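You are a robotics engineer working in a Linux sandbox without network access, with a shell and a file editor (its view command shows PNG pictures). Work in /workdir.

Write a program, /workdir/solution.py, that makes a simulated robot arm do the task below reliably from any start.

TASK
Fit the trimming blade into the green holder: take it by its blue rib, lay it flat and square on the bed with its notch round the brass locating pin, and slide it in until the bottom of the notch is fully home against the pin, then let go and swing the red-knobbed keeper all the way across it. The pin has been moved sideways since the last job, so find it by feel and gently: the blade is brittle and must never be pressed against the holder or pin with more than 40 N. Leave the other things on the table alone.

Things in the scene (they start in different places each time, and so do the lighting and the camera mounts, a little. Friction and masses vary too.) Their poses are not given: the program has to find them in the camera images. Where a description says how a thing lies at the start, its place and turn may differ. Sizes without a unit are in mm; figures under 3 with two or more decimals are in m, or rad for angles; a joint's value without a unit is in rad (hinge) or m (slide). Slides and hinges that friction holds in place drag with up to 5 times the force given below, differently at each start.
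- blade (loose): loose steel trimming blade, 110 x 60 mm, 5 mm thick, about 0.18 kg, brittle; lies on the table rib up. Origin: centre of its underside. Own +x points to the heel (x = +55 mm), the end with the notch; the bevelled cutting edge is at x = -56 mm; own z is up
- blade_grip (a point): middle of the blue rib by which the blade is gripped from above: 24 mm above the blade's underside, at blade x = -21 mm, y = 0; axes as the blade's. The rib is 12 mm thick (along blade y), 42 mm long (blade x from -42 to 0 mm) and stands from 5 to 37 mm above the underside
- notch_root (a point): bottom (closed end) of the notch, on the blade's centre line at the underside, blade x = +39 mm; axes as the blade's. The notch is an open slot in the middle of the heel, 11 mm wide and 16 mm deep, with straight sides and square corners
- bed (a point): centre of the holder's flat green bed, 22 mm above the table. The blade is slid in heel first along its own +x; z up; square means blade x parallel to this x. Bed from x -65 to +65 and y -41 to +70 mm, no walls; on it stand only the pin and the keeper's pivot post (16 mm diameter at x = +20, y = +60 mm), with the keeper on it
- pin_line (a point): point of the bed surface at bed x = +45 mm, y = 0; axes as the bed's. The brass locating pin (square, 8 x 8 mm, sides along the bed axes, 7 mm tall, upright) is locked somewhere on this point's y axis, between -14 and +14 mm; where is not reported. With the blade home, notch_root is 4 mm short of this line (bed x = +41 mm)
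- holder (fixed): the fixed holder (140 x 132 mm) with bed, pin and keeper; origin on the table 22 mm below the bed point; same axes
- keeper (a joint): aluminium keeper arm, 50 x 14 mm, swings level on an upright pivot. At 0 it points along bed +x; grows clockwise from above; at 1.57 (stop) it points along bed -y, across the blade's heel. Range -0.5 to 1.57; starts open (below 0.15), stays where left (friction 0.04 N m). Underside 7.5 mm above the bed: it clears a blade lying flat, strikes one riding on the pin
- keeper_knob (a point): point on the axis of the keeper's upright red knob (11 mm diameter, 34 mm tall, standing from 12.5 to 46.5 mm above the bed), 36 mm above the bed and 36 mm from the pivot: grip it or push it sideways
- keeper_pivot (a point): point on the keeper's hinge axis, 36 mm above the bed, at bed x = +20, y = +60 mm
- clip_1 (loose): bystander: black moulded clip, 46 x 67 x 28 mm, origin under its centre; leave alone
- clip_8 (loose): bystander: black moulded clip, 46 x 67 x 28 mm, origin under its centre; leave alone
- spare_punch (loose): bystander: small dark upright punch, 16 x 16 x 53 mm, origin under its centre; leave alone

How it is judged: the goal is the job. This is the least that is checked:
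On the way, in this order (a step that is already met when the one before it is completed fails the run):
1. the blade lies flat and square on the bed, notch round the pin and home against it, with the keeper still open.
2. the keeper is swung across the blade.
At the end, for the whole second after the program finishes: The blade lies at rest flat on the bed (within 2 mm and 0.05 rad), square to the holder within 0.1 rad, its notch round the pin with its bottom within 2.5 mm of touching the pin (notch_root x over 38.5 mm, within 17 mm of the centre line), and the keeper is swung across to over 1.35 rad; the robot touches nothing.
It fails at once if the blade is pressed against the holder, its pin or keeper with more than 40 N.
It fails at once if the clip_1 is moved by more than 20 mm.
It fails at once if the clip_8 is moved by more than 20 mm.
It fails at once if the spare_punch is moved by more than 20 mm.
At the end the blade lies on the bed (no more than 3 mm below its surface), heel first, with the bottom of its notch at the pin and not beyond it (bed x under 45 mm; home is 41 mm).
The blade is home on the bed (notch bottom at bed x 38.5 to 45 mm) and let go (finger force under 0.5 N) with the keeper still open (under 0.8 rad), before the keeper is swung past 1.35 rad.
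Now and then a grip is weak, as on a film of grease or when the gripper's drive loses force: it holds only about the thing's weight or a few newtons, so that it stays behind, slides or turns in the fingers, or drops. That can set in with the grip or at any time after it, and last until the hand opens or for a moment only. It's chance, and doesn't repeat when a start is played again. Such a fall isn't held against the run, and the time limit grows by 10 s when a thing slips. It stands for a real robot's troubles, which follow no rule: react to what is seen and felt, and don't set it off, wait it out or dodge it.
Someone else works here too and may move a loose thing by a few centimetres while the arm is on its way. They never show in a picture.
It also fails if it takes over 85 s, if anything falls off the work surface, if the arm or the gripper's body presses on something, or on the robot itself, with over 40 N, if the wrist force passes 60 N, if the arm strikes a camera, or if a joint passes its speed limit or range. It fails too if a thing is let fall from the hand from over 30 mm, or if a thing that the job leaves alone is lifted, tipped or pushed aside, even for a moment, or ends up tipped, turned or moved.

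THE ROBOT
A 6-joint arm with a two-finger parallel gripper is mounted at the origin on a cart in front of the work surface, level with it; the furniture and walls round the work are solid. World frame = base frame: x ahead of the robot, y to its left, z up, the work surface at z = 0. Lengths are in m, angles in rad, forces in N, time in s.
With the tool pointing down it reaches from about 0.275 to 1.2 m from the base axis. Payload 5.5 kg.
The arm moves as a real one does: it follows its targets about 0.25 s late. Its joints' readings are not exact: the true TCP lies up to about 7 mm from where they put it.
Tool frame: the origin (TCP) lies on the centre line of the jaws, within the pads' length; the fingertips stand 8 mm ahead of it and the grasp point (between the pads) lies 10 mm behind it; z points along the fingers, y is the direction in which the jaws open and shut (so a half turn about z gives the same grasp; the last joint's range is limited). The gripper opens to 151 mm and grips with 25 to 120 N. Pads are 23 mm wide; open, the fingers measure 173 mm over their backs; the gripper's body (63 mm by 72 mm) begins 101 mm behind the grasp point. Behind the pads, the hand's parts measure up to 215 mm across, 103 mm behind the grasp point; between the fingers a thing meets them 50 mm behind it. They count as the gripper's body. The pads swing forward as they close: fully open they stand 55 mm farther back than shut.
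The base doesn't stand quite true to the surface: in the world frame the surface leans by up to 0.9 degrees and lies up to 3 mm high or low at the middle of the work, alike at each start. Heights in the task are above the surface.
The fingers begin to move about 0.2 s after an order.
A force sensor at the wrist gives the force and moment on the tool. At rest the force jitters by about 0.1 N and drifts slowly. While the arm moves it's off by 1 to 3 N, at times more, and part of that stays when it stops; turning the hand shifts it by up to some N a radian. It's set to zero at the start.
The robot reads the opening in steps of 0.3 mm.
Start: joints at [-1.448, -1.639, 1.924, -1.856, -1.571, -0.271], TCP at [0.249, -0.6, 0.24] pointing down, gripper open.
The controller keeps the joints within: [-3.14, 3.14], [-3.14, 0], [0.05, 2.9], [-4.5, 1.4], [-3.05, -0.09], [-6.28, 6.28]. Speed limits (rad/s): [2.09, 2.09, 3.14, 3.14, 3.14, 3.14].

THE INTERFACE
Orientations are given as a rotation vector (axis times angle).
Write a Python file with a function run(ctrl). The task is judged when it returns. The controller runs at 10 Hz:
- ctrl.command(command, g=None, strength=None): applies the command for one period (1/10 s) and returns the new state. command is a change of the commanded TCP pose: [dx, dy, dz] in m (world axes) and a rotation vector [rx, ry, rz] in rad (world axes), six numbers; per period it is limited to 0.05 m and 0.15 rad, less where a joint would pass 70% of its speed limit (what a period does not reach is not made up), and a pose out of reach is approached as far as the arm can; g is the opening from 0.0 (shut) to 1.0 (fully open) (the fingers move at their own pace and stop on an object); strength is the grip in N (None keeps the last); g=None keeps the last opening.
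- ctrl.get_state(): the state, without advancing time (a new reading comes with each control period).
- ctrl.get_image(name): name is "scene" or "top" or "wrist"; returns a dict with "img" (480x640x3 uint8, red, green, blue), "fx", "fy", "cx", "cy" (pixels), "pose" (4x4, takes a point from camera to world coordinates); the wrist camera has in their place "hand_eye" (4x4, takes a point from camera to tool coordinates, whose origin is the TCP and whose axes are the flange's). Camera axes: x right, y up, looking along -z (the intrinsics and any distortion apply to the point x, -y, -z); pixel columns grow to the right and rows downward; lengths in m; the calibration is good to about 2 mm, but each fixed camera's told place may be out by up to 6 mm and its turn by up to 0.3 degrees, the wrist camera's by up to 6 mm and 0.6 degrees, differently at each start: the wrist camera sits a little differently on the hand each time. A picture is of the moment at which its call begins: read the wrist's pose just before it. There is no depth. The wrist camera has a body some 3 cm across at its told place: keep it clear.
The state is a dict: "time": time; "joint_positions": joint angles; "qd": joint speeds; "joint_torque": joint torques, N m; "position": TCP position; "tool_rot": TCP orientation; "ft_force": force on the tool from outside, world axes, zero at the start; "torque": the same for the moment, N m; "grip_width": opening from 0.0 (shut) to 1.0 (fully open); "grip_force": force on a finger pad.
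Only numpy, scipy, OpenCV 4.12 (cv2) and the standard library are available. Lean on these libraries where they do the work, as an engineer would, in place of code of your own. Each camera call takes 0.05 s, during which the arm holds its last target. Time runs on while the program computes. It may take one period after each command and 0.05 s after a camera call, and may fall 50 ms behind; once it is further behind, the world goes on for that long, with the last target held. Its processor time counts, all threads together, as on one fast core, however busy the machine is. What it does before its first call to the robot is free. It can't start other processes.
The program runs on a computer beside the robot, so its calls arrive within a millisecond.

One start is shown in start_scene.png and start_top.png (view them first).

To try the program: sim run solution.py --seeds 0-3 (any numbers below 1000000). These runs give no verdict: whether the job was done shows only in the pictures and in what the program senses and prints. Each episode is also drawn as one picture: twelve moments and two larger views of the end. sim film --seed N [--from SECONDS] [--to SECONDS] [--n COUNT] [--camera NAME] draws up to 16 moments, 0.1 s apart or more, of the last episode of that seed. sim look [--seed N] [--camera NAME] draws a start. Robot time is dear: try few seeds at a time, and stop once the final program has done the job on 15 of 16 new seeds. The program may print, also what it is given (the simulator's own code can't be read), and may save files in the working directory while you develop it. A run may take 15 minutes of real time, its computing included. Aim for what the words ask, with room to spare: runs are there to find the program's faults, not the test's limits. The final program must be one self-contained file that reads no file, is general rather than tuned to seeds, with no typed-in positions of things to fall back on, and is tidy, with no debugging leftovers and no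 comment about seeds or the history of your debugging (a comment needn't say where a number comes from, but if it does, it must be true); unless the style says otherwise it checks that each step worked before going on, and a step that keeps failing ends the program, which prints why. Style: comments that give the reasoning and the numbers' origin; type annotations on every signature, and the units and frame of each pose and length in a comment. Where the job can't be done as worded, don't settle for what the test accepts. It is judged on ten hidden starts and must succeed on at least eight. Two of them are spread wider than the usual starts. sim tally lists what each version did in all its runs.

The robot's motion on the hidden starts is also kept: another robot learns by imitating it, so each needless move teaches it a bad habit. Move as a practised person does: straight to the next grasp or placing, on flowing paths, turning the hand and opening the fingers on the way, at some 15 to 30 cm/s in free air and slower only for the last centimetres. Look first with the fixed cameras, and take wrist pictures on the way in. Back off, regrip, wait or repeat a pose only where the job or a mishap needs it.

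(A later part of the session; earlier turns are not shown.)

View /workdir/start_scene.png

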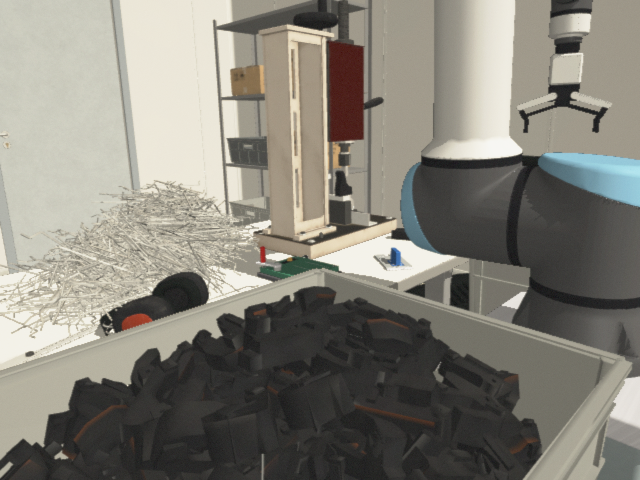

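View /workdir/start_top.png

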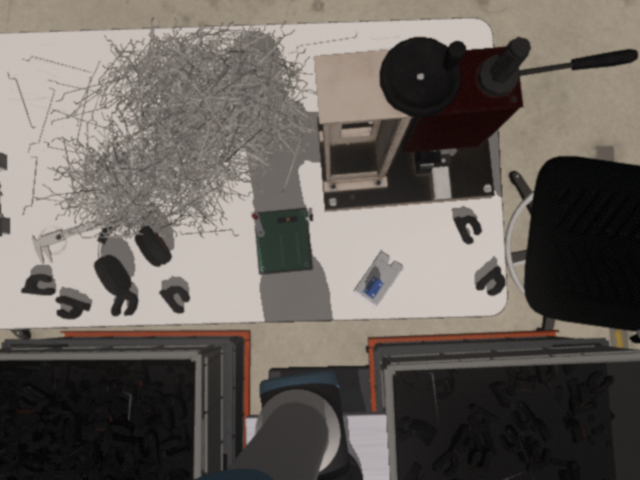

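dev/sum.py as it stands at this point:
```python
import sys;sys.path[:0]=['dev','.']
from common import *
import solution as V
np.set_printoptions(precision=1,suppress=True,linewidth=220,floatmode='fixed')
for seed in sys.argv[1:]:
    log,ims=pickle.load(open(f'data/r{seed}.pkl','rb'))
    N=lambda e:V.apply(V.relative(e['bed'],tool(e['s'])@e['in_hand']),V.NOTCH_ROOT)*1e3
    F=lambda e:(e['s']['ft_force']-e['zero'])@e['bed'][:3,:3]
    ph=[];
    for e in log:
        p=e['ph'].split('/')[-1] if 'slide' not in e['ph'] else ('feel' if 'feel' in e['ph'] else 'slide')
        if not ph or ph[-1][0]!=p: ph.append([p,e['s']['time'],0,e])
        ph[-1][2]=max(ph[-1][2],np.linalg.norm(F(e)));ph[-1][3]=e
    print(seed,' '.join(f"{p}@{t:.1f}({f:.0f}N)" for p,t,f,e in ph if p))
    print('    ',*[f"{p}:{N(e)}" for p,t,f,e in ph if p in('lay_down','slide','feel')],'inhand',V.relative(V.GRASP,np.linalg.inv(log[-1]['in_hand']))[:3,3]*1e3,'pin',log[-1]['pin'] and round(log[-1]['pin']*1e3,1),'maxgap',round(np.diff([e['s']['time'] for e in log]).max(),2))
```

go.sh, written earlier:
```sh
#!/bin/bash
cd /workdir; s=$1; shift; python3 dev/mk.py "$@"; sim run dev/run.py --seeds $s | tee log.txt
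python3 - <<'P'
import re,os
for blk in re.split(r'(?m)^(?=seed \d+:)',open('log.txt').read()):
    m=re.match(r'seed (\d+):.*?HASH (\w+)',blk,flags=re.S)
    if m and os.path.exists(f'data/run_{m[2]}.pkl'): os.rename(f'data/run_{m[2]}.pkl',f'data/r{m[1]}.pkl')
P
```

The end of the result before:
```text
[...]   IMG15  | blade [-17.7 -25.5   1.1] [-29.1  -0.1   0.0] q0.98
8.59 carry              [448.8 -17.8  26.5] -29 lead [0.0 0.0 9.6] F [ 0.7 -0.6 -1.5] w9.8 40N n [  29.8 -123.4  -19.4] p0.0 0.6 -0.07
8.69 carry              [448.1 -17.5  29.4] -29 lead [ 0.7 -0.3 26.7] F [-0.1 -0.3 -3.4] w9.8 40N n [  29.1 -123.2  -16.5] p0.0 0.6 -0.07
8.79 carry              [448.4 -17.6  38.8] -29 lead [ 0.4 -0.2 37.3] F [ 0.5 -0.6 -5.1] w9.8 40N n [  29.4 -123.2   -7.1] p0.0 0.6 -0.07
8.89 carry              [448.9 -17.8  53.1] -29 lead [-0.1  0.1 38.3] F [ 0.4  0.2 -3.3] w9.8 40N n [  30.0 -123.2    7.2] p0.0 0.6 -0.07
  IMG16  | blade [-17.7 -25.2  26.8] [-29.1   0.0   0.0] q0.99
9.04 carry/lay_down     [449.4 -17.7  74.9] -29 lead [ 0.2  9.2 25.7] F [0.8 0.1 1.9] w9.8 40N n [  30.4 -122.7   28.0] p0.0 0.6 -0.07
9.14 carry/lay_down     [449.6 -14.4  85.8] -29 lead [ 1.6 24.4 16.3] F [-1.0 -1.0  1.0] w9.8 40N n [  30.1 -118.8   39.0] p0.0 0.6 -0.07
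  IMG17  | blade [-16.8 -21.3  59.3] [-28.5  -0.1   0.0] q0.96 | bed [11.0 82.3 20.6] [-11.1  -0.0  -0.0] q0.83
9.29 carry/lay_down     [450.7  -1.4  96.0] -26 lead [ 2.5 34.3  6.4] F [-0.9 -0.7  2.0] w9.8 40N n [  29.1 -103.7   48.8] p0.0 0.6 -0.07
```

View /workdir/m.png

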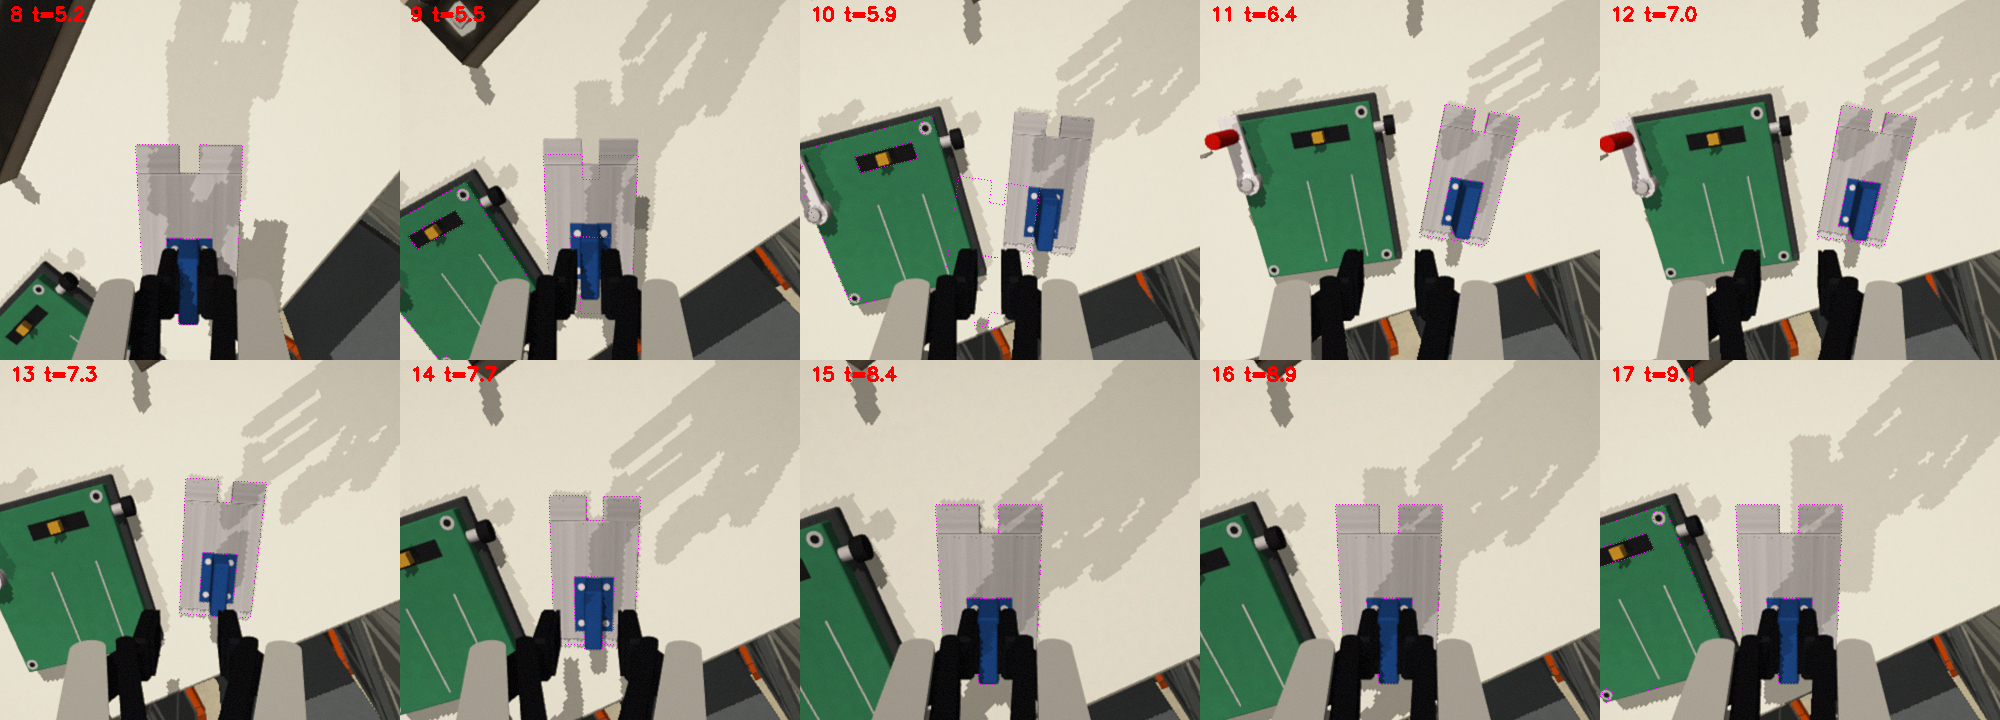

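```bash
cd /workdir && printf '\nDIST=0.075;LEN=3;WIDTH=14\n' > dev/f/a.py; dev/go.sh 143,144 dev/f/drop.py dev/f/a.py;  printf '\nDIST=0.03;LEN=3;WIDTH=14\n' > dev/f/a.py; dev/go.sh 145 dev/f/drop.py dev/f/a.py; python3 dev/sum.py 143 144 145
```

```text
seed 143: ran (20.85 s, 0.45 s of it while the program computed)
  peaks (forces smoothed over 0.04 s; joint_speed as a share of its limit): {'wrist_N': 12.0, 'joint_speed': 0.47}
  printed:
    FAULT at 6.7
    7.5 s: the blade is not between the fingers
    12.0 s: the blade is not between the fingers
    16.1 s: the blade is not between the fingers
    17.5 s: the blade is not between the fingers
    19.0 s: the blade is not between the fingers
    stopped: the blade is not home after 5 tries
    HASH 55cc11 bed [ 25.5 -13.6   5.7] yaw 0.01 pin -0.0014231237322515217 off [-1.4  0.7  1.9] 5
seed 144: stopped at 10.56 s: the force at the wrist passed 60 N (10.56 s, 0.33 s of it while the program computed)
  peaks (forces smoothed over 0.04 s; joint_speed as a share of its limit): {'wrist_N': 76.17, 'joint_speed': 0.23}; upsets: ['blade was moved 30 mm at 1.5 s']
  printed:
    Traceback (most recent call last):
      File "/workdir/dev/run.py", line 1107, in run
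        try: _run(spy)
             ~~~~^^^^^
      File "/workdir/dev/run.py", line 1072, in run
        job.fit_blade()
        ~~~~~~~~~~~~~^^
      File "/workdir/dev/run.py", line 990, in fit_blade
        self.pick()
        ~~~~~~~~~^^
      File "/workdir/dev/run.py", line 787, in pick
        arm.ease()
        ~~~~~~~~^^
      File "/workdir/dev/run.py", line 578, in ease
        self.shift(np.asarray(back) - self.lead)
        ~~~~~~~~~~^^^^^^^^^^^^^^^^^^^^^^^^^^^^^^
      File "/workdir/dev/run.py", line 566, in shift
        self.step(np.r_[offset, 0, 0, 0])
        ~~~~~~~~~^^^^^^^^^^^^^^^^^^^^^^^^
      File "/workdir/dev/run.py", line 535, in step
        self.state = self.ctrl.command(np.r_[change[:3], (new * old.inv()).as_rotvec()],
                     ~~~~~~~~~~~~~~~~~^^^^^^^^^^^^^^^^^^^^^^^^^^^^^^^^^^^^^^^^^^^^^^^^^^
      File "/workdir/dev/run.py", line 1095, in command
        r=s.c.command(c,g,st);j=s.job
    Over: ended
    FAULT at 5.4
    6.2 s: the blade is not between the fingers
    HASH 1270bf bed [ 22.  -11.1 -20.1] yaw -0.006 pin -2.2834645669291445e-05 off [ 1.4 -1.1  5.3] 5
seed 143 drawn, picture: /workdir/pics/film_172_143.png
seed 144 drawn, picture: /workdir/pics/film_172_144.png
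2 run
seed 145: ran (21.61 s, 0.56 s of it while the program computed)
  peaks (forces smoothed over 0.04 s; joint_speed as a share of its limit): {'wrist_N': 24.06, 'joint_speed': 0.38}
  printed:
    FAULT at 5.7
    6.5 s: the blade is not between the fingers
    9.2 s: the grip was weak and the blade stayed behind
    done: notch root at bed x = 41.9 mm, keeper at 1.58 rad
    HASH d9f667 bed [41.9 -6.4  1.3] yaw 0.001 pin -0.006394142259414226 off [-2.7  0.7 -5.7] 5
seed 145 drawn, picture: /workdir/pics/film_173_145.png
1 run
143 pick@0.3(9N) carry@4.7(3N) lay_down@5.2(4N) release@7.6(3N) pick@8.1(2N) release@12.2(0N) pick@12.7(2N) release@16.2(0N) pick@16.7(0N) release@17.7(0N) pick@18.2(1N) release@19.1(1N)
     lay_down:[12.5 -1.5  8.5] inhand [0.0 0.0 0.4] pin -1.4 maxgap 0.23
144 pick@0.3(7N) carry@4.1(3N) lay_down@4.6(4N) release@6.3(3N) move_to@6.8(3N) pick@7.9(88N)
     lay_down:[16.7 -4.4 47.9] inhand [ 0.3 -0.4 -1.0] pin -0.0 maxgap 0.24
145 pick@0.3(8N) carry@4.4(4N) lay_down@4.8(4N) release@6.6(3N) pick@7.4(6N) carry@9.1(3N) release@9.4(1N) pick@9.7(8N) carry@10.8(2N) lay_down@11.2(15N) slide@12.7(14N) release@15.2(12N) swing_keeper@15.6(10N) move_to@19.6(5N)
     lay_down:[ 13.6 -14.3  19.7] lay_down:[21.8 -6.6  2.1] slide:[42.0 -6.0  0.8] inhand [-0.3  0.0  2.3] pin -6.8 maxgap 0.49
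```

```bash
cd /workdir && python3 dev/show.py 143 6.6 13.5 | cut -c1-620; cp m.png m143.png; python3 dev/show.py 144 5.5 11 | cut -c1-900
```

View /workdir/m143.png

View /workdir/m.png

```text
6.67 carry/lay_down     [466.3  20.2 102.5] 41 lead [-2.9 35.5  0.3] F [-1.4  1.3  1.7] w9.8 40N n [  9.7 -65.1  53.3] p0.0 None -0.39
6.77 carry/lay_down     [465.2  35.0 102.5] 35 lead [-3.0 35.9  0.3] F [ 0.8 -0.3  2.4] w9.8 40N n [ 13.3 -55.3  53.2] p0.0 None -0.39
6.87 carry/lay_down     [464.1  50.0 102.6] 28 lead [-3.0 35.2  0.2] F [0.5 0.6 2.1] w9.8 40N n [ 16.3 -45.7  53.2] p0.0 None -0.39
  IMG9  | blade [-3.1 57.4 75.4] [28.4  0.0  0.0] q0.97 | bed [ 13.3 119.7  21.7] [ 5.0 -0.0  0.0] q0.21 | bed [ 13.7 117.8  18.6] [ 4.8 -0.0 -0.0] q0.79
7.02 carry/lay_down     [462.8  70.5 102.8] 19 lead [-1.3 29.4 -0.0] F [-0.8  0.0  2.1] w14.0 0N n [ 16.9 -30.4  56.8] p0.0 -1.4 -0.41
7.12 carry/lay_down     [462.1  82.6 102.8] 15 lead [-4.7 26.5 -0.1] F [-0.7  0.6  1.9] w14.0 0N n [ 18.2 -22.5  56.8] p0.0 -1.4 -0.41
7.22 carry/lay_down     [460.7  93.7 102.6] 11 lead [-5.0 19.2 -6.5] F [-1.2  0.5  3.4] w14.0 0N n [ 18.3 -14.7  56.4] p0.0 -1.4 -0.41
  IMG10  | blade [ -9.9 103.1  32.4] [ 4.7  0.4 -0.0] q0.49 | blade [-21.1  93.4  62.9] [15.4 13.6  1.1] q0.27 | blade [-36.0  97.6  35.6] [ 8.6 28.4 -1.0] q0.40 | bed [ 13.2 117.9  20.1] [ 5.1 -0.0  0.0] q0.89
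7.37 carry/lay_down     [457.9 105.4  99.6] 7 lead [-2.2  7.6  0.3] F [-0.5  0.6  3.1] w7.5 0N n [13.3 -4.4  9.0] p0.4 -1.4 -0.42
7.47 carry/lay_down     [456.7 109.2  99.2] 6 lead [-0.9  3.7  7.4] F [ 0.1 -0.3  2.5] w0.0 0N n [12.5 -1.5  8.5] p0.4 -1.4 -0.42
7.57 release            [456.2 111.2 101.4] 5 lead [-0.4  1.8  5.2] F [-0.5  0.7  3.3] w0.0 0N n [12.2 -0.1 10.7] p0.4 -1.4 -0.42
7.67 release            [456.0 112.1 103.8] 5 lead [-0.3  0.8  2.8] F [-0.6  0.3  2.8] w0.0 0N n [12.2  0.6 13.1] p0.4 -1.4 -0.42
7.77 release            [455.9 112.5 105.2] 5 lead [-0.2  0.4  1.4] F [-0.8  0.0  3.2] w14.2 0N n [12.1  0.9 14.5] p0.4 -1.4 -0.42
7.87 release            [455.8 112.7 105.9] 5 lead [-0.1  0.2  0.7] F [-0.6  0.5  2.9] w30.5 0N n [12.0  1.1 15.2] p0.4 -1.4 -0.42
  IMG11  | blade [-10.8 115.3  20.1] [-3.6  0.0 -0.0] q0.11 | blade [-14.5 113.0   0.0] [-3.0  0.0 -0.0] q0.17 | blade [ -1.1 108.8  63.3] [  0.2  -3.4 -20.7] q0.36 | blade [  2.5 107.3  79.4] [  4.1   6.5 -22.8] q0.45 | blade [ -6.1 115.0  -6.1] [-5.2 -2.1  1.0] q0.22 | bed [ 13.2 117.3  20.7] [ 5.4 -0.0  0.0] q0.89
8.10 pick               [455.6 112.9 106.7] 5 lead [ 0.1  0.0 10.4] F [-0.2  0.2 -0.7] w34.1 0N n [11.9  1.8 15.4] p0.4 -1.4 -0.42
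8.20 pick               [455.5 112.9 110.4] 5 lead [ 0.2 -0.0 26.7] F [ 0.2  0.4 -1.1] w34.1 0N n [11.8  1.9 19.0] p0.4 -1.4 -0.42
8.30 pick               [455.6 112.9 119.9] 5 lead [ 0.1 -0.0 37.1] F [ 0.2 -0.4 -0.7] w34.1 0N n [11.9  2.0 28.5] p0.4 -1.4 -0.42
8.40 pick               [456.0 112.9 134.1] 5 lead [-0.3  0.1 35.7] F [ 0.7 -1.3 -0.3] w34.1 0N n [12.4  2.0 42.7] p0.4 -1.4 -0.42
8.50 pick               [456.4 112.8 148.8] 5 lead [ 1.2  0.3 26.3] F [-1.3 -1.4  0.4] w34.1 0N n [12.8  1.8 57.5] p0.4 -1.4 -0.42
  IMG12  | pads [-1.2  0.7  0.9] q0.71 | blade [  2.0 106.2  80.5] [  4.1   6.8 -22.5] q0.33
8.65 pick               [457.0 112.7 164.5] 4 lead [ 4.2  0.7 10.6] F [-0.6 -0.6 -0.5] w34.1 0N n [12.9 -0.1 72.6] p0.4 -1.4 -0.42
8.75 pick               [457.6 112.4 169.2] 4 lead [7.4 1.4 5.9] F [-1.3 -0.4 -0.2] w34.1 0N n [12.2 -3.8 76.6] p0.4 -1.4 -0.42
8.85 pick               [458.9 112.1 171.2] 4 lead [8.7 1.9 3.9] F [-0.6  0.1 -0.1] w34.1 0N n [11.5 -9.4 77.7] p0.4 -1.4 -0.42
  IMG13  | blade [  4.8 106.0  78.9] [  5.7   7.3 -22.7] q0.38
9.00 pick               [462.5 112.4 172.3] 3 lead [ 6.4  1.7 -7.8] F [0.3 0.5 0.3] w34.1 0N n [ 12.6 -17.2  78.7] p0.4 -1.4 -0.42
9.10 pick               [465.1 113.0 169.9] 3 lead [  3.9   1.2 -15.4] F [ 0.2  1.9 -0.0] w34.1 0N n [ 14.3 -20.7  76.7] p0.4 -1.4 -0.42
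9.20 pick               [466.9 113.5 164.2] 3 lead [  2.0   0.6 -16.7] F [ 0.7  1.4 -0.6] w34.1 0N n [ 15.7 -22.8  71.4] p0.4 -1.4 -0.42
  IMG14  | blade [  5.2 107.7  79.6] [  1.7   5.4 -23.1] q0.35
9.35 pick               [468.2 114.0 154.6] 3 lead [  0.7   0.2 -12.0] F [ 0.2  0.9 -1.0] w34.1 0N n [ 16.6 -24.3  62.2] p0.4 -1.4 -0.42
9.45 pick               [468.6 114.1 149.5] 3 lead [  0.3   0.1 -10.3] F [-0.5 -0.3 -0.4] w34.1 0N n [ 17.0 -24.8  57.3] p0.4 -1.4 -0.42
9.55 pick               [468.8 114.1 145.0] 3 lead [ 0.2  0.0 -8.3] F [ 0.4  0.3 -0.6] w34.1 0N n [ 17.1 -25.0  52.8] p0.4 -1.4 -0.42
  IMG15  | blade [  1.8 112.5  79.6] [  1.3   5.3 -22.6] q0.34
9.70 pick               [468.9 114.1 140.0] 3 lead [ 0.1  0.0 -5.0] F [ 0.1  0.2 -0.4] w34.1 0N n [ 17.1 -25.2  47.9] p0.4 -1.4 -0.42
9.80 pick               [468.9 114.1 137.8] 3 lead [ 0.0 -0.0 -4.3] F [-0.2  0.4 -0.9] w34.1 0N n [ 17.2 -25.2  45.7] p0.4 -1.4 -0.42
9.90 pick               [468.9 114.1 135.9] 3 lead [ 0.0 -0.0 -3.9] F [ 0.6 -0.1 -0.4] w34.1 0N n [ 17.2 -25.2  43.8] p0.4 -1.4 -0.42
  IMG16  | blade [ -0.6 112.8  78.2] [  1.5   5.4 -23.0] q0.39
10.05 pick               [468.9 114.1 133.6] 3 lead [ 0.0 -0.0 -3.1] F [-0.1  0.2 -0.5] w34.1 0N n [ 17.2 -25.3  41.5] p0.4 -1.4 -0.42
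10.15 pick               [469.0 114.1 132.3] 3 lead [-0.0 -0.0 -3.3] F [ 0.3  0.3 -0.3] w34.1 0N n [ 17.2 -25.3  40.2] p0.4 -1.4 -0.42
10.25 pick               [469.0 114.1 130.9] 3 lead [-0.0 -0.0 -3.4] F [ 0.1  0.1 -0.5] w34.1 0N n [ 17.2 -25.3  38.9] p0.4 -1.4 -0.42
  IMG17  | blade [ -0.2 113.1  77.5] [  1.4   5.6 -23.2] q0.35
10.40 pick               [469.0 114.1 129.0] 3 lead [ 0.0 -0.0 -2.9] F [ 0.4  0.0 -0.2] w34.1 0N n [ 17.2 -25.3  36.9] p0.4 -1.4 -0.42
10.50 pick               [469.0 114.1 127.8] 3 lead [-0.0 -0.0 -3.2] F [ 0.4 -0.2 -0.4] w34.1 0N n [ 17.2 -25.3  35.7] p0.4 -1.4 -0.42
10.60 pick               [469.0 114.1 126.4] 3 lead [-0.0 -0.0 -3.4] F [ 0.0  0.0 -0.1] w34.1 0N n [ 17.2 -25.3  34.3] p0.4 -1.4 -0.42
10.70 pick               [468.9 114.1 125.0] 3 lead [ 0.0 -0.0 -3.5] F [ 0.1 -0.3 -0.2] w34.1 0N n [ 17.2 -25.3  32.9] p0.4 -1.4 -0.42
10.80 pick               [469.0 114.1 123.5] 3 lead [-0.0  0.0 -3.5] F [0.3 0.4 0.0] w34.1 0N n [ 17.2 -25.4  31.5] p0.4 -1.4 -0.42
10.90 pick               [469.1 114.1 121.8] 3 lead [ -0.1  -0.0 -13.1] F [-0.2  0.6  0.7] w34.1 0N n [ 17.3 -25.4  29.7] p0.4 -1.4 -0.42
11.00 pick               [469.1 114.2 117.4] 3 lead [ -0.2  -0.0 -12.3] F [0.2 0.3 0.5] w34.1 0N n [ 17.4 -25.4  25.3] p0.4 -1.4 -0.42
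11.10 pick               [469.0 114.1 112.3] 3 lead [-0.0 -0.0 -7.2] F [ 0.2 -0.3 -0.5] w34.1 0N n [ 17.1 -25.4  20.2] p0.4 -1.4 -0.42
11.20 pick               [468.9 114.1 108.7] 3 lead [ 0.1 -0.0 -3.7] F [ 0.3  0.1 -0.5] w34.1 0N n [ 17.0 -25.4  16.6] p0.4 -1.4 -0.42
11.30 pick               [468.9 114.1 106.9] 3 lead [ 0.0  0.0 -1.8] F [-0.3  0.4 -0.0] w34.1 0N n [ 17.1 -25.5  14.8] p0.4 -1.4 -0.42
11.40 pick               [468.9 114.1 105.9] 3 lead [ 0.0  0.0 -0.8] F [-0.2  0.2 -0.3] w34.1 0N n [ 17.1 -25.5  13.8] p0.4 -1.4 -0.42
11.50 pick               [468.9 114.1 105.5] 3 lead [ 0.0  0.0 -0.4] F [ 0.0  0.3 -0.0] w19.6 0N n [ 17.1 -25.5  13.4] p0.4 -1.4 -0.42
11.60 pick               [468.9 114.1 105.3] 3 lead [ 0.0  0.0 -0.2] F [-0.0  0.4  0.0] w3.6 0N n [ 17.1 -25.5  13.2] p0.4 -1.4 -0.42
11.70 pick               [469.0 114.1 105.2] 3 lead [ 0.0 -0.0 -0.1] F [-0.2  0.3 -0.1] w0.0 0N n [ 17.1 -25.5  13.1] p0.4 -1.4 -0.42
11.80 pick               [469.0 114.1 105.1] 3 lead [-0.0 -0.0 -0.0] F [-0.0  0.3 -0.1] w0.0 0N n [ 17.1 -25.5  13.0] p0.4 -1.4 -0.42
11.90 pick               [469.0 114.1 105.1] 3 lead [-0.0  0.0 -0.0] F [0.0 0.3 0.0] w0.0 0N n [ 17.1 -25.5  13.0] p0.4 -1.4 -0.42
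12.00 pick               [469.0 114.1 105.1] 3 lead [-0.0 -0.0  0.0] F [ 0.0  0.4 -0.1] w0.0 0N n [ 17.1 -25.5  13.0] p0.4 -1.4 -0.42
  IMG18  | blade [  1.0 105.9  80.0] [  3.1   6.3 -22.9] q0.19
12.15 release            [469.0 114.1 105.1] 3 lead [-0.0 -0.0  0.0] F [-0.0  0.4 -0.0] w0.0 0N n [ 27.0 -10.9  54.5] p-0.0 -1.4 -0.42
12.25 release            [468.9 114.1 105.1] 3 lead [ 0.0 -0.0  0.0] F [ 0.0  0.3 -0.1] w0.0 0N n [ 27.0 -10.9  54.5] p-0.0 -1.4 -0.42
12.35 release            [469.0 114.1 105.1] 3 lead [ 0.0 -0.0  0.0] F [-0.1  0.3 -0.1] w14.2 0N n [ 27.0 -10.9  54.5] p-0.0 -1.4 -0.42
12.45 release            [468.9 114.1 105.1] 3 lead [ 0.0 -0.0  0.0] F [-0.1  0.3 -0.0] w30.5 0N n [ 27.0 -10.9  54.5] p-0.0 -1.4 -0.42
  IMG19  | blade [ -0.9 107.0  20.7] [ 5.5 -0.0  0.0] q0.50 | blade [  6.8 109.0  -0.0] [5.6 0.0 0.0] q0.36 | blade [  4.9 116.0  74.9] [ -1.6  10.6 -17.4] q0.48 | blade [-3.9 99.6  4.4] [5.5 0.3 1.2] q0.75 | blade [  8.9 102.6   7.5] [ 5.6 -0.4 -1.5] q0.81 | bed [ 13.2 117.4  22.1] [5.3 0.0 0.0] q0.81
12.67 pick               [468.8 114.1 105.3] 3 lead [-0.6 -1.2  9.4] F [ 0.2  0.6 -0.7] w34.1 0N n [ 26.9 -11.0  53.3] p-0.0 -0.9 -0.41
12.77 pick               [468.3 113.6 107.8] 3 lead [-1.4 -3.2  8.6] F [ 0.3  2.1 -0.2] w34.1 0N n [ 26.5 -10.8  55.9] p-0.0 -0.9 -0.41
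  IMG20  | blade [ -1.3 107.1  20.7] [ 5.2 -0.0  0.0] q0.59
12.92 pick               [466.8 111.5 112.2] 4 lead [-1.5 -3.6  4.3] F [0.1 1.5 0.4] w34.1 0N n [ 25.2 -10.6  60.5] p-0.0 -0.9 -0.41
13.02 pick               [465.1 109.7 113.4] 4 lead [-0.9 -3.4  3.1] F [-0.1 -0.0  1.2] w34.1 0N n [ 23.9 -10.3  62.1] p-0.0 -0.9 -0.41
13.12 pick               [463.6 107.8 113.7] 5 lead [ 0.1 -2.4 -7.7] F [0.2 0.0 1.5] w34.1 0N n [ 22.7 -10.0  63.1] p-0.0 -0.9 -0.41
  IMG21  | blade [ -1.0 104.7  20.9] [ 5.3 -0.0 -0.0] q0.65
13.27 pick               [463.0 105.9 109.5] 5 lead [  1.0  -3.0 -13.5] F [-0.5 -0.8  0.2] w34.1 0N n [22.6 -9.5 60.3] p-0.0 -0.9 -0.41
13.37 pick               [463.3 104.7 104.5] 5 lead [  0.6  -1.8 -15.5] F [-0.1 -1.3  0.5] w34.1 0N n [ 23.2 -10.0  55.9] p-0.0 -0.9 -0.41
13.47 pick               [463.7 103.8  98.3] 5 lead [  0.2  -0.9 -14.2] F [-0.4 -0.5  0.2] w34.1 0N n [ 23.6 -10.5  50.0] p-0.0 -0.9 -0.41
  IMG22  | blade [ -0.7 102.0  21.2] [ 5.2 -0.0  0.0] q0.61
5.51 carry/lay_down     [478.2 -62.0 100.9] -33 lead [-20.8  46.1  -0.2] F [-1.4 -0.5  1.0] w9.8 40N n [  73.9 -103.9   53.8] p0.0 None -0.37
5.61 carry/lay_down     [469.8 -42.5 100.9] -29 lead [-20.0  44.1  -0.2] F [-0.6 -0.4  2.2] w9.8 40N n [ 62.4 -82.9  53.7] p0.0 None -0.37
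  IMG8  | blade [  2.8 -49.2  75.2] [-29.1   0.0  -0.0] q0.88 | bed [-1.9 30.3 18.0] [-14.3   0.0  -0.0] q0.26 | bed [ 8.7 27.4 19.0] [-14.3  -0.0  -0.0] q0.90
5.76 carry/lay_down     [458.8 -16.4 100.9] -23 lead [-7.2 35.9  0.4] F [-0.2 -0.1  1.5] w14.0 0N n [ 35.0 -57.6  56.1] p0.0 0.0 -0.41
5.86 carry/lay_down     [455.1  -1.5 101.0] -20 lead [-3.8 33.3  0.3] F [-0.8 -0.9  3.1] w14.0 0N n [ 28.2 -41.3  56.1] p0.0 0.0 -0.41
5.96 carry/lay_down     [453.5  12.4 100.9] -18 lead [-2.3 24.7 -6.3] F [-0.1 -1.3  3.0] w14.0 0N n [ 23.3 -26.0  55.9] p0.0 0.0 -0.41
  IMG9  | blade [-7.4  6.9 82.8] [-19.2  -0.4   0.0] q0.36 | blade [-21.6  12.4  89.1] [-20.6  14.0  -0.7] q0.36 | blade [-23.6  13.1  88.2] [-22.7  28.1  -2.4] q0.32 | bed [ 8.7 26.9 19.9] [-14.4  -0.0  -0.0] q0.86
6.11 carry/lay_down     [452.1  27.2  97.8] -16 lead [-0.9  9.5 -9.8] F [-0.4  0.5  2.3] w7.5 0N n [18.3 -9.6 51.7] p0.0 0.2 -0.45
6.21 carry/lay_down     [451.7  32.1  94.0] -15 lead [ -0.5   4.7 -12.7] F [-0.5 -0.7  1.4] w0.0 0N n [16.7 -4.4 47.9] p0.0 0.2 -0.45
6.31 release            [451.4  34.4  89.5] -15 lead [ 0.3 -2.3  4.5] F [ 0.2 -0.3  0.3] w0.0 0N n [15.8 -2.0 43.4] p0.0 0.2 -0.45
6.41 release            [451.2  34.2  89.4] -14 lead [ 0.5 -2.2  4.6] F [-0.2 -0.4  1.7] w-0.0 0N n [15.7 -2.0 43.2] p0.0 0.2 -0.45
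6.51 release            [451.6  33.3  91.3] -14 lead [ 0.1 -1.3  2.7] F [ 0.0 -0.9  2.4] w14.2 0N n [16.2 -2.7 45.2] p0.0 0.2 -0.45
6.61 release            [451.7  32.7  92.6] -14 lead [ 0.0 -0.6  1.4] F [-0.0 -0.7  1.9] w30.5 0N n [16.5 -3.2 46.5] p0.0 0.2 -0.45
  IMG10  | blade [-9.5 19.6 19.7] [-14.5  -0.0   0.0] q0.38 | blade [-11.0  19.8   0.2] [-14.9   0.0   0.0] q0.42 | blade [-9.6 17.5 24.7] [-14.5  -0.1   0.4] q0.40 | blade [-6.6 16.8 25.7] [-13.2 -11.5  -3.1] q0.43 | blade [-6.9 16.7 24.6] [-13.2 -11.1  -3.1] q0.41
6.81 lade_again/move_to [451.7  32.2  94.0] -14 lead [ 0.1 -0.2 10.5] F [-0.2 -0.7  1.3] w34.1 0N n [16.6 -3.7 47.9] p0.0 0.2 -0.45
6.91 lade_again/move_to [451.5  32.2  97.7] -14 lead [ 0.2 -0.1 26.8] F [-0.1 -0.8  0.2] w34.1 0N n [16.4 -3.7 51.6] p0.0 0.2 -0.45
7.01 lade_again/move_to [451.6  32.1 107.3] -14 lead [ 0.1 -0.1 37.2] F [-0.0 -0.6  1.4] w34.1 0N n [16.6 -3.7 61.1] p0.0 0.2 -0.45
7.11 lade_again/move_to [452.0  32.0 121.6] -14 lead [-0.3  0.1 36.8] F [-0.4 -1.0  2.8] w34.1 0N n [17.0 -3.6 75.4] p0.0 0.2 -0.45
7.21 lade_again/move_to [452.0  31.9 136.7] -14 lead [-10.6   1.5  28.4] F [ 0.3 -0.5  2.9] w34.1 0N n [17.0 -3.6 90.6] p0.0 0.2 -0.45
7.31 lade_again/move_to [448.6  32.3 149.3] -14 lead [-23.8   3.3  15.8] F [ 1.1 -0.1  1.5] w34.1 0N n [ 13.6  -4.1 103.2] p0.0 0.2 -0.45
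7.41 lade_again/move_to [440.1  33.4 157.3] -15 lead [-25.1   3.5   7.8] F [-0.3 -0.9  2.8] w34.1 0N n [  5.2  -5.3 111.3] p0.0 0.2 -0.45
7.51 lade_again/move_to [430.1  34.7 161.5] -15 lead [-17.1   2.4   3.6] F [-0.9 -1.1  2.0] w34.1 0N n [ -4.9  -6.8 115.5] p0.0 0.2 -0.45
7.61 lade_again/move_to [422.3  35.8 163.5] -15 lead [-9.3  1.3  1.6] F [-0.8 -1.5  2.4] w34.1 0N n [-12.7  -7.9 117.5] p0.0 0.2 -0.45
7.71 lade_again/move_to [417.7  36.5 164.4] -15 lead [-4.7  0.7  0.7] F [-0.6 -0.9  1.8] w34.1 0N n [-17.3  -8.6 118.4] p0.0 0.2 -0.45
  IMG11  | blade [-16.4  21.5  19.8] [-16.1   0.0   0.0] q0.29 | blade [-9.2 19.0  0.2] [-14.6   0.0   0.0] q0.50 | blade [-9.9 15.9 83.1] [-16.3  10.4 -31.0] q0.36 | blade [-7.7 15.9 32.2] [-13.2 -15.8  -2.5] q0.45 | blade [-7.9 15.8 30.3] [-13.3 -15.1  -2.3] q0.45 | bed [ 8.9 26.3 20.4] [-14.4   0.0   0.0] q0.89
7.93 pick               [414.3  36.9 164.7] -16 lead [  8.6  -3.1 -10.1] F [-0.5  0.2  0.5] w34.1 0N n [-21.0  -8.6 118.1] p0.0 -0.0 -0.45
8.03 pick               [417.5  35.7 161.3] -16 lead [ 23.3  -8.0 -26.7] F [-1.3 -0.8  1.3] w34.1 0N n [-17.6  -8.8 114.8] p0.0 -0.0 -0.45
  IMG12  | pads [ 0.9 -1.1  6.0] q0.73 | blade [-9.0 19.0  0.4] [-14.6   0.0   0.0] q0.50
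8.18 pick               [430.0  31.4 147.4] -15 lead [ 22.3  -7.5 -32.4] F [-1.2  0.7  0.3] w34.1 0N n [ -4.5  -9.8 100.9] p0.0 -0.0 -0.45
8.28 pick               [439.3  28.3 134.9] -15 lead [ 17.1  -5.7 -38.9] F [ 1.1 -0.2 -0.0] w34.1 0N n [  5.3 -10.4  88.4] p0.0 -0.0 -0.45
8.38 pick               [447.2  25.6 119.5] -15 lead [  9.2  -3.0 -36.8] F [ 2.3  0.3 -0.2] w34.1 0N n [ 13.6 -11.0  73.0] p0.0 -0.0 -0.45
  IMG13  | blade [-10.3  20.0   0.3] [-14.7  -0.0  -0.0] q0.45
8.53 pick               [453.3  23.6  97.9] -15 lead [  1.8   0.0 -24.7] F [ 1.0 -0.2  0.4] w34.1 0N n [ 20.0 -11.5  51.4] p0.0 -0.0 -0.45
8.63 pick               [454.6  23.3  87.2] -15 lead [  0.5   0.3 -20.5] F [2.2 0.3 0.6] w34.1 0N n [ 21.3 -11.5  40.6] p0.0 -0.0 -0.45
8.73 pick               [455.0  23.4  78.2] -15 lead [  0.1   0.2 -16.1] F [ 0.8 -0.3 -0.6] w34.1 0N n [ 21.7 -11.4  31.7] p0.0 -0.0 -0.45
  IMG14  | blade [-11.5  20.7   0.6] [-15.2   0.0   0.0] q0.37
8.88 pick               [455.0  23.5  68.5] -15 lead [ 0.0  0.1 -9.6] F [ 0.8  0.2 -0.3] w34.1 0N n [ 21.7 -11.4  21.9] p0.0 -0.0 -0.45
8.98 pick               [455.1  23.5  64.2] -15 lead [-0.0  0.0 -7.6] F [ 0.8  0.3 -0.4] w34.1 0N n [ 21.7 -11.4  17.7] p0.0 -0.0 -0.45
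9.08 pick               [455.1  23.6  60.9] -15 lead [-0.0  0.0 -5.8] F [ 1.0 -0.4 -0.2] w34.1 0N n [ 21.7 -11.4  14.3] p0.0 -0.0 -0.45
  IMG15  | blade [-11.4  20.2   0.5] [-14.5   0.0   0.0] q0.27
9.23 pick               [455.1  23.6  57.3] -15 lead [ 0.0  0.0 -3.8] F [ 1.0 -0.5  0.1] w34.1 0N n [ 21.7 -11.4  10.8] p0.0 -0.0 -0.45
9.33 pick               [455.1  23.6  55.7] -15 lead [ 0.0  0.0 -3.6] F [ 0.4 -0.9  0.5] w34.1 0N n [ 21.7 -11.4   9.1] p0.0 -0.0 -0.45
9.43 pick               [455.1  23.6  54.2] -15 lead [-0.0  0.0 -3.6] F [ 0.8 -0.4  0.4] w34.1 0N n [ 21.7 -11.4   7.6] p0.0 -0.0 -0.45
  IMG16  | blade [-11.7  21.3   0.6] [-15.8   0.0   0.0] q0.30
9.58 pick               [455.1  23.6  52.1] -15 lead [ 0.0  0.0 -3.0] F [ 0.2 -0.1 -0.0] w34.1 0N n [ 21.7 -11.4   5.5] p0.0 -0.0 -0.45
9.68 pick               [455.1  23.6  50.8] -15 lead [-0.0 -0.0 -3.3] F [-0.1 -0.3 -0.2] w34.1 0N n [ 21.7 -11.4   4.3] p0.0 -0.0 -0.45
9.78 pick               [455.1  23.6  49.5] -15 lead [ 0.0  0.0 -3.4] F [ 0.2 -0.1  0.4] w34.1 0N n [ 21.7 -11.5   2.9] p0.0 -0.0 -0.45
  IMG17  | blade [-11.9  21.5   0.6] [-16.0   0.0   0.0] q0.24
9.93 pick               [455.1  23.6  47.5] -15 lead [-0.0  0.0 -3.0] F [ 0.3 -0.2  0.4] w34.1 0N n [ 21.7 -11.5   1.0] p0.0 -0.0 -0.45
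10.03 pick               [455.1  23.6  46.3] -15 lead [-0.0  0.0 -3.2] F [ 0.6 -0.3  0.1] w34.1 0N n [ 21.7 -11.5  -0.2] p0.0 -0.0 -0.45
10.13 pick               [455.1  23.6  45.0] -15 lead [-0.0 -0.0 -3.4] F [0.6 0.3 0.1] w34.1 0N n [ 21.7 -11.5  -1.6] p0.0 -0.0 -0.45
10.23 pick               [455.1  23.6  43.5] -15 lead [ 0.0 -0.0 -3.5] F [0.6 0.7 0.5] w34.1 0N n [ 21.7 -11.5  -3.0] p0.0 -0.0 -0.45
10.33 pick               [455.2  23.6  41.8] -15 lead [ -0.1   0.0 -13.0] F [0.7 0.1 0.7] w34.1 0N n [ 21.8 -11.5  -4.7] p0.0 -0.0 -0.45
10.43 pick               [455.3  23.5  37.5] -15 lead [ -0.2   0.1 -12.1] F [0.4 0.3 0.0] w34.1 0N n [ 21.9 -11.6  -9.0] p0.0 -0.0 -0.45
10.53 pick               [455.2  23.6  32.5] -15 lead [-0.1  0.0 -7.1] F [-29.0  -0.2  83.3] w34.1 46N n [ 21.8 -11.6 -14.1] p0.0 -0.0 -0.45
```

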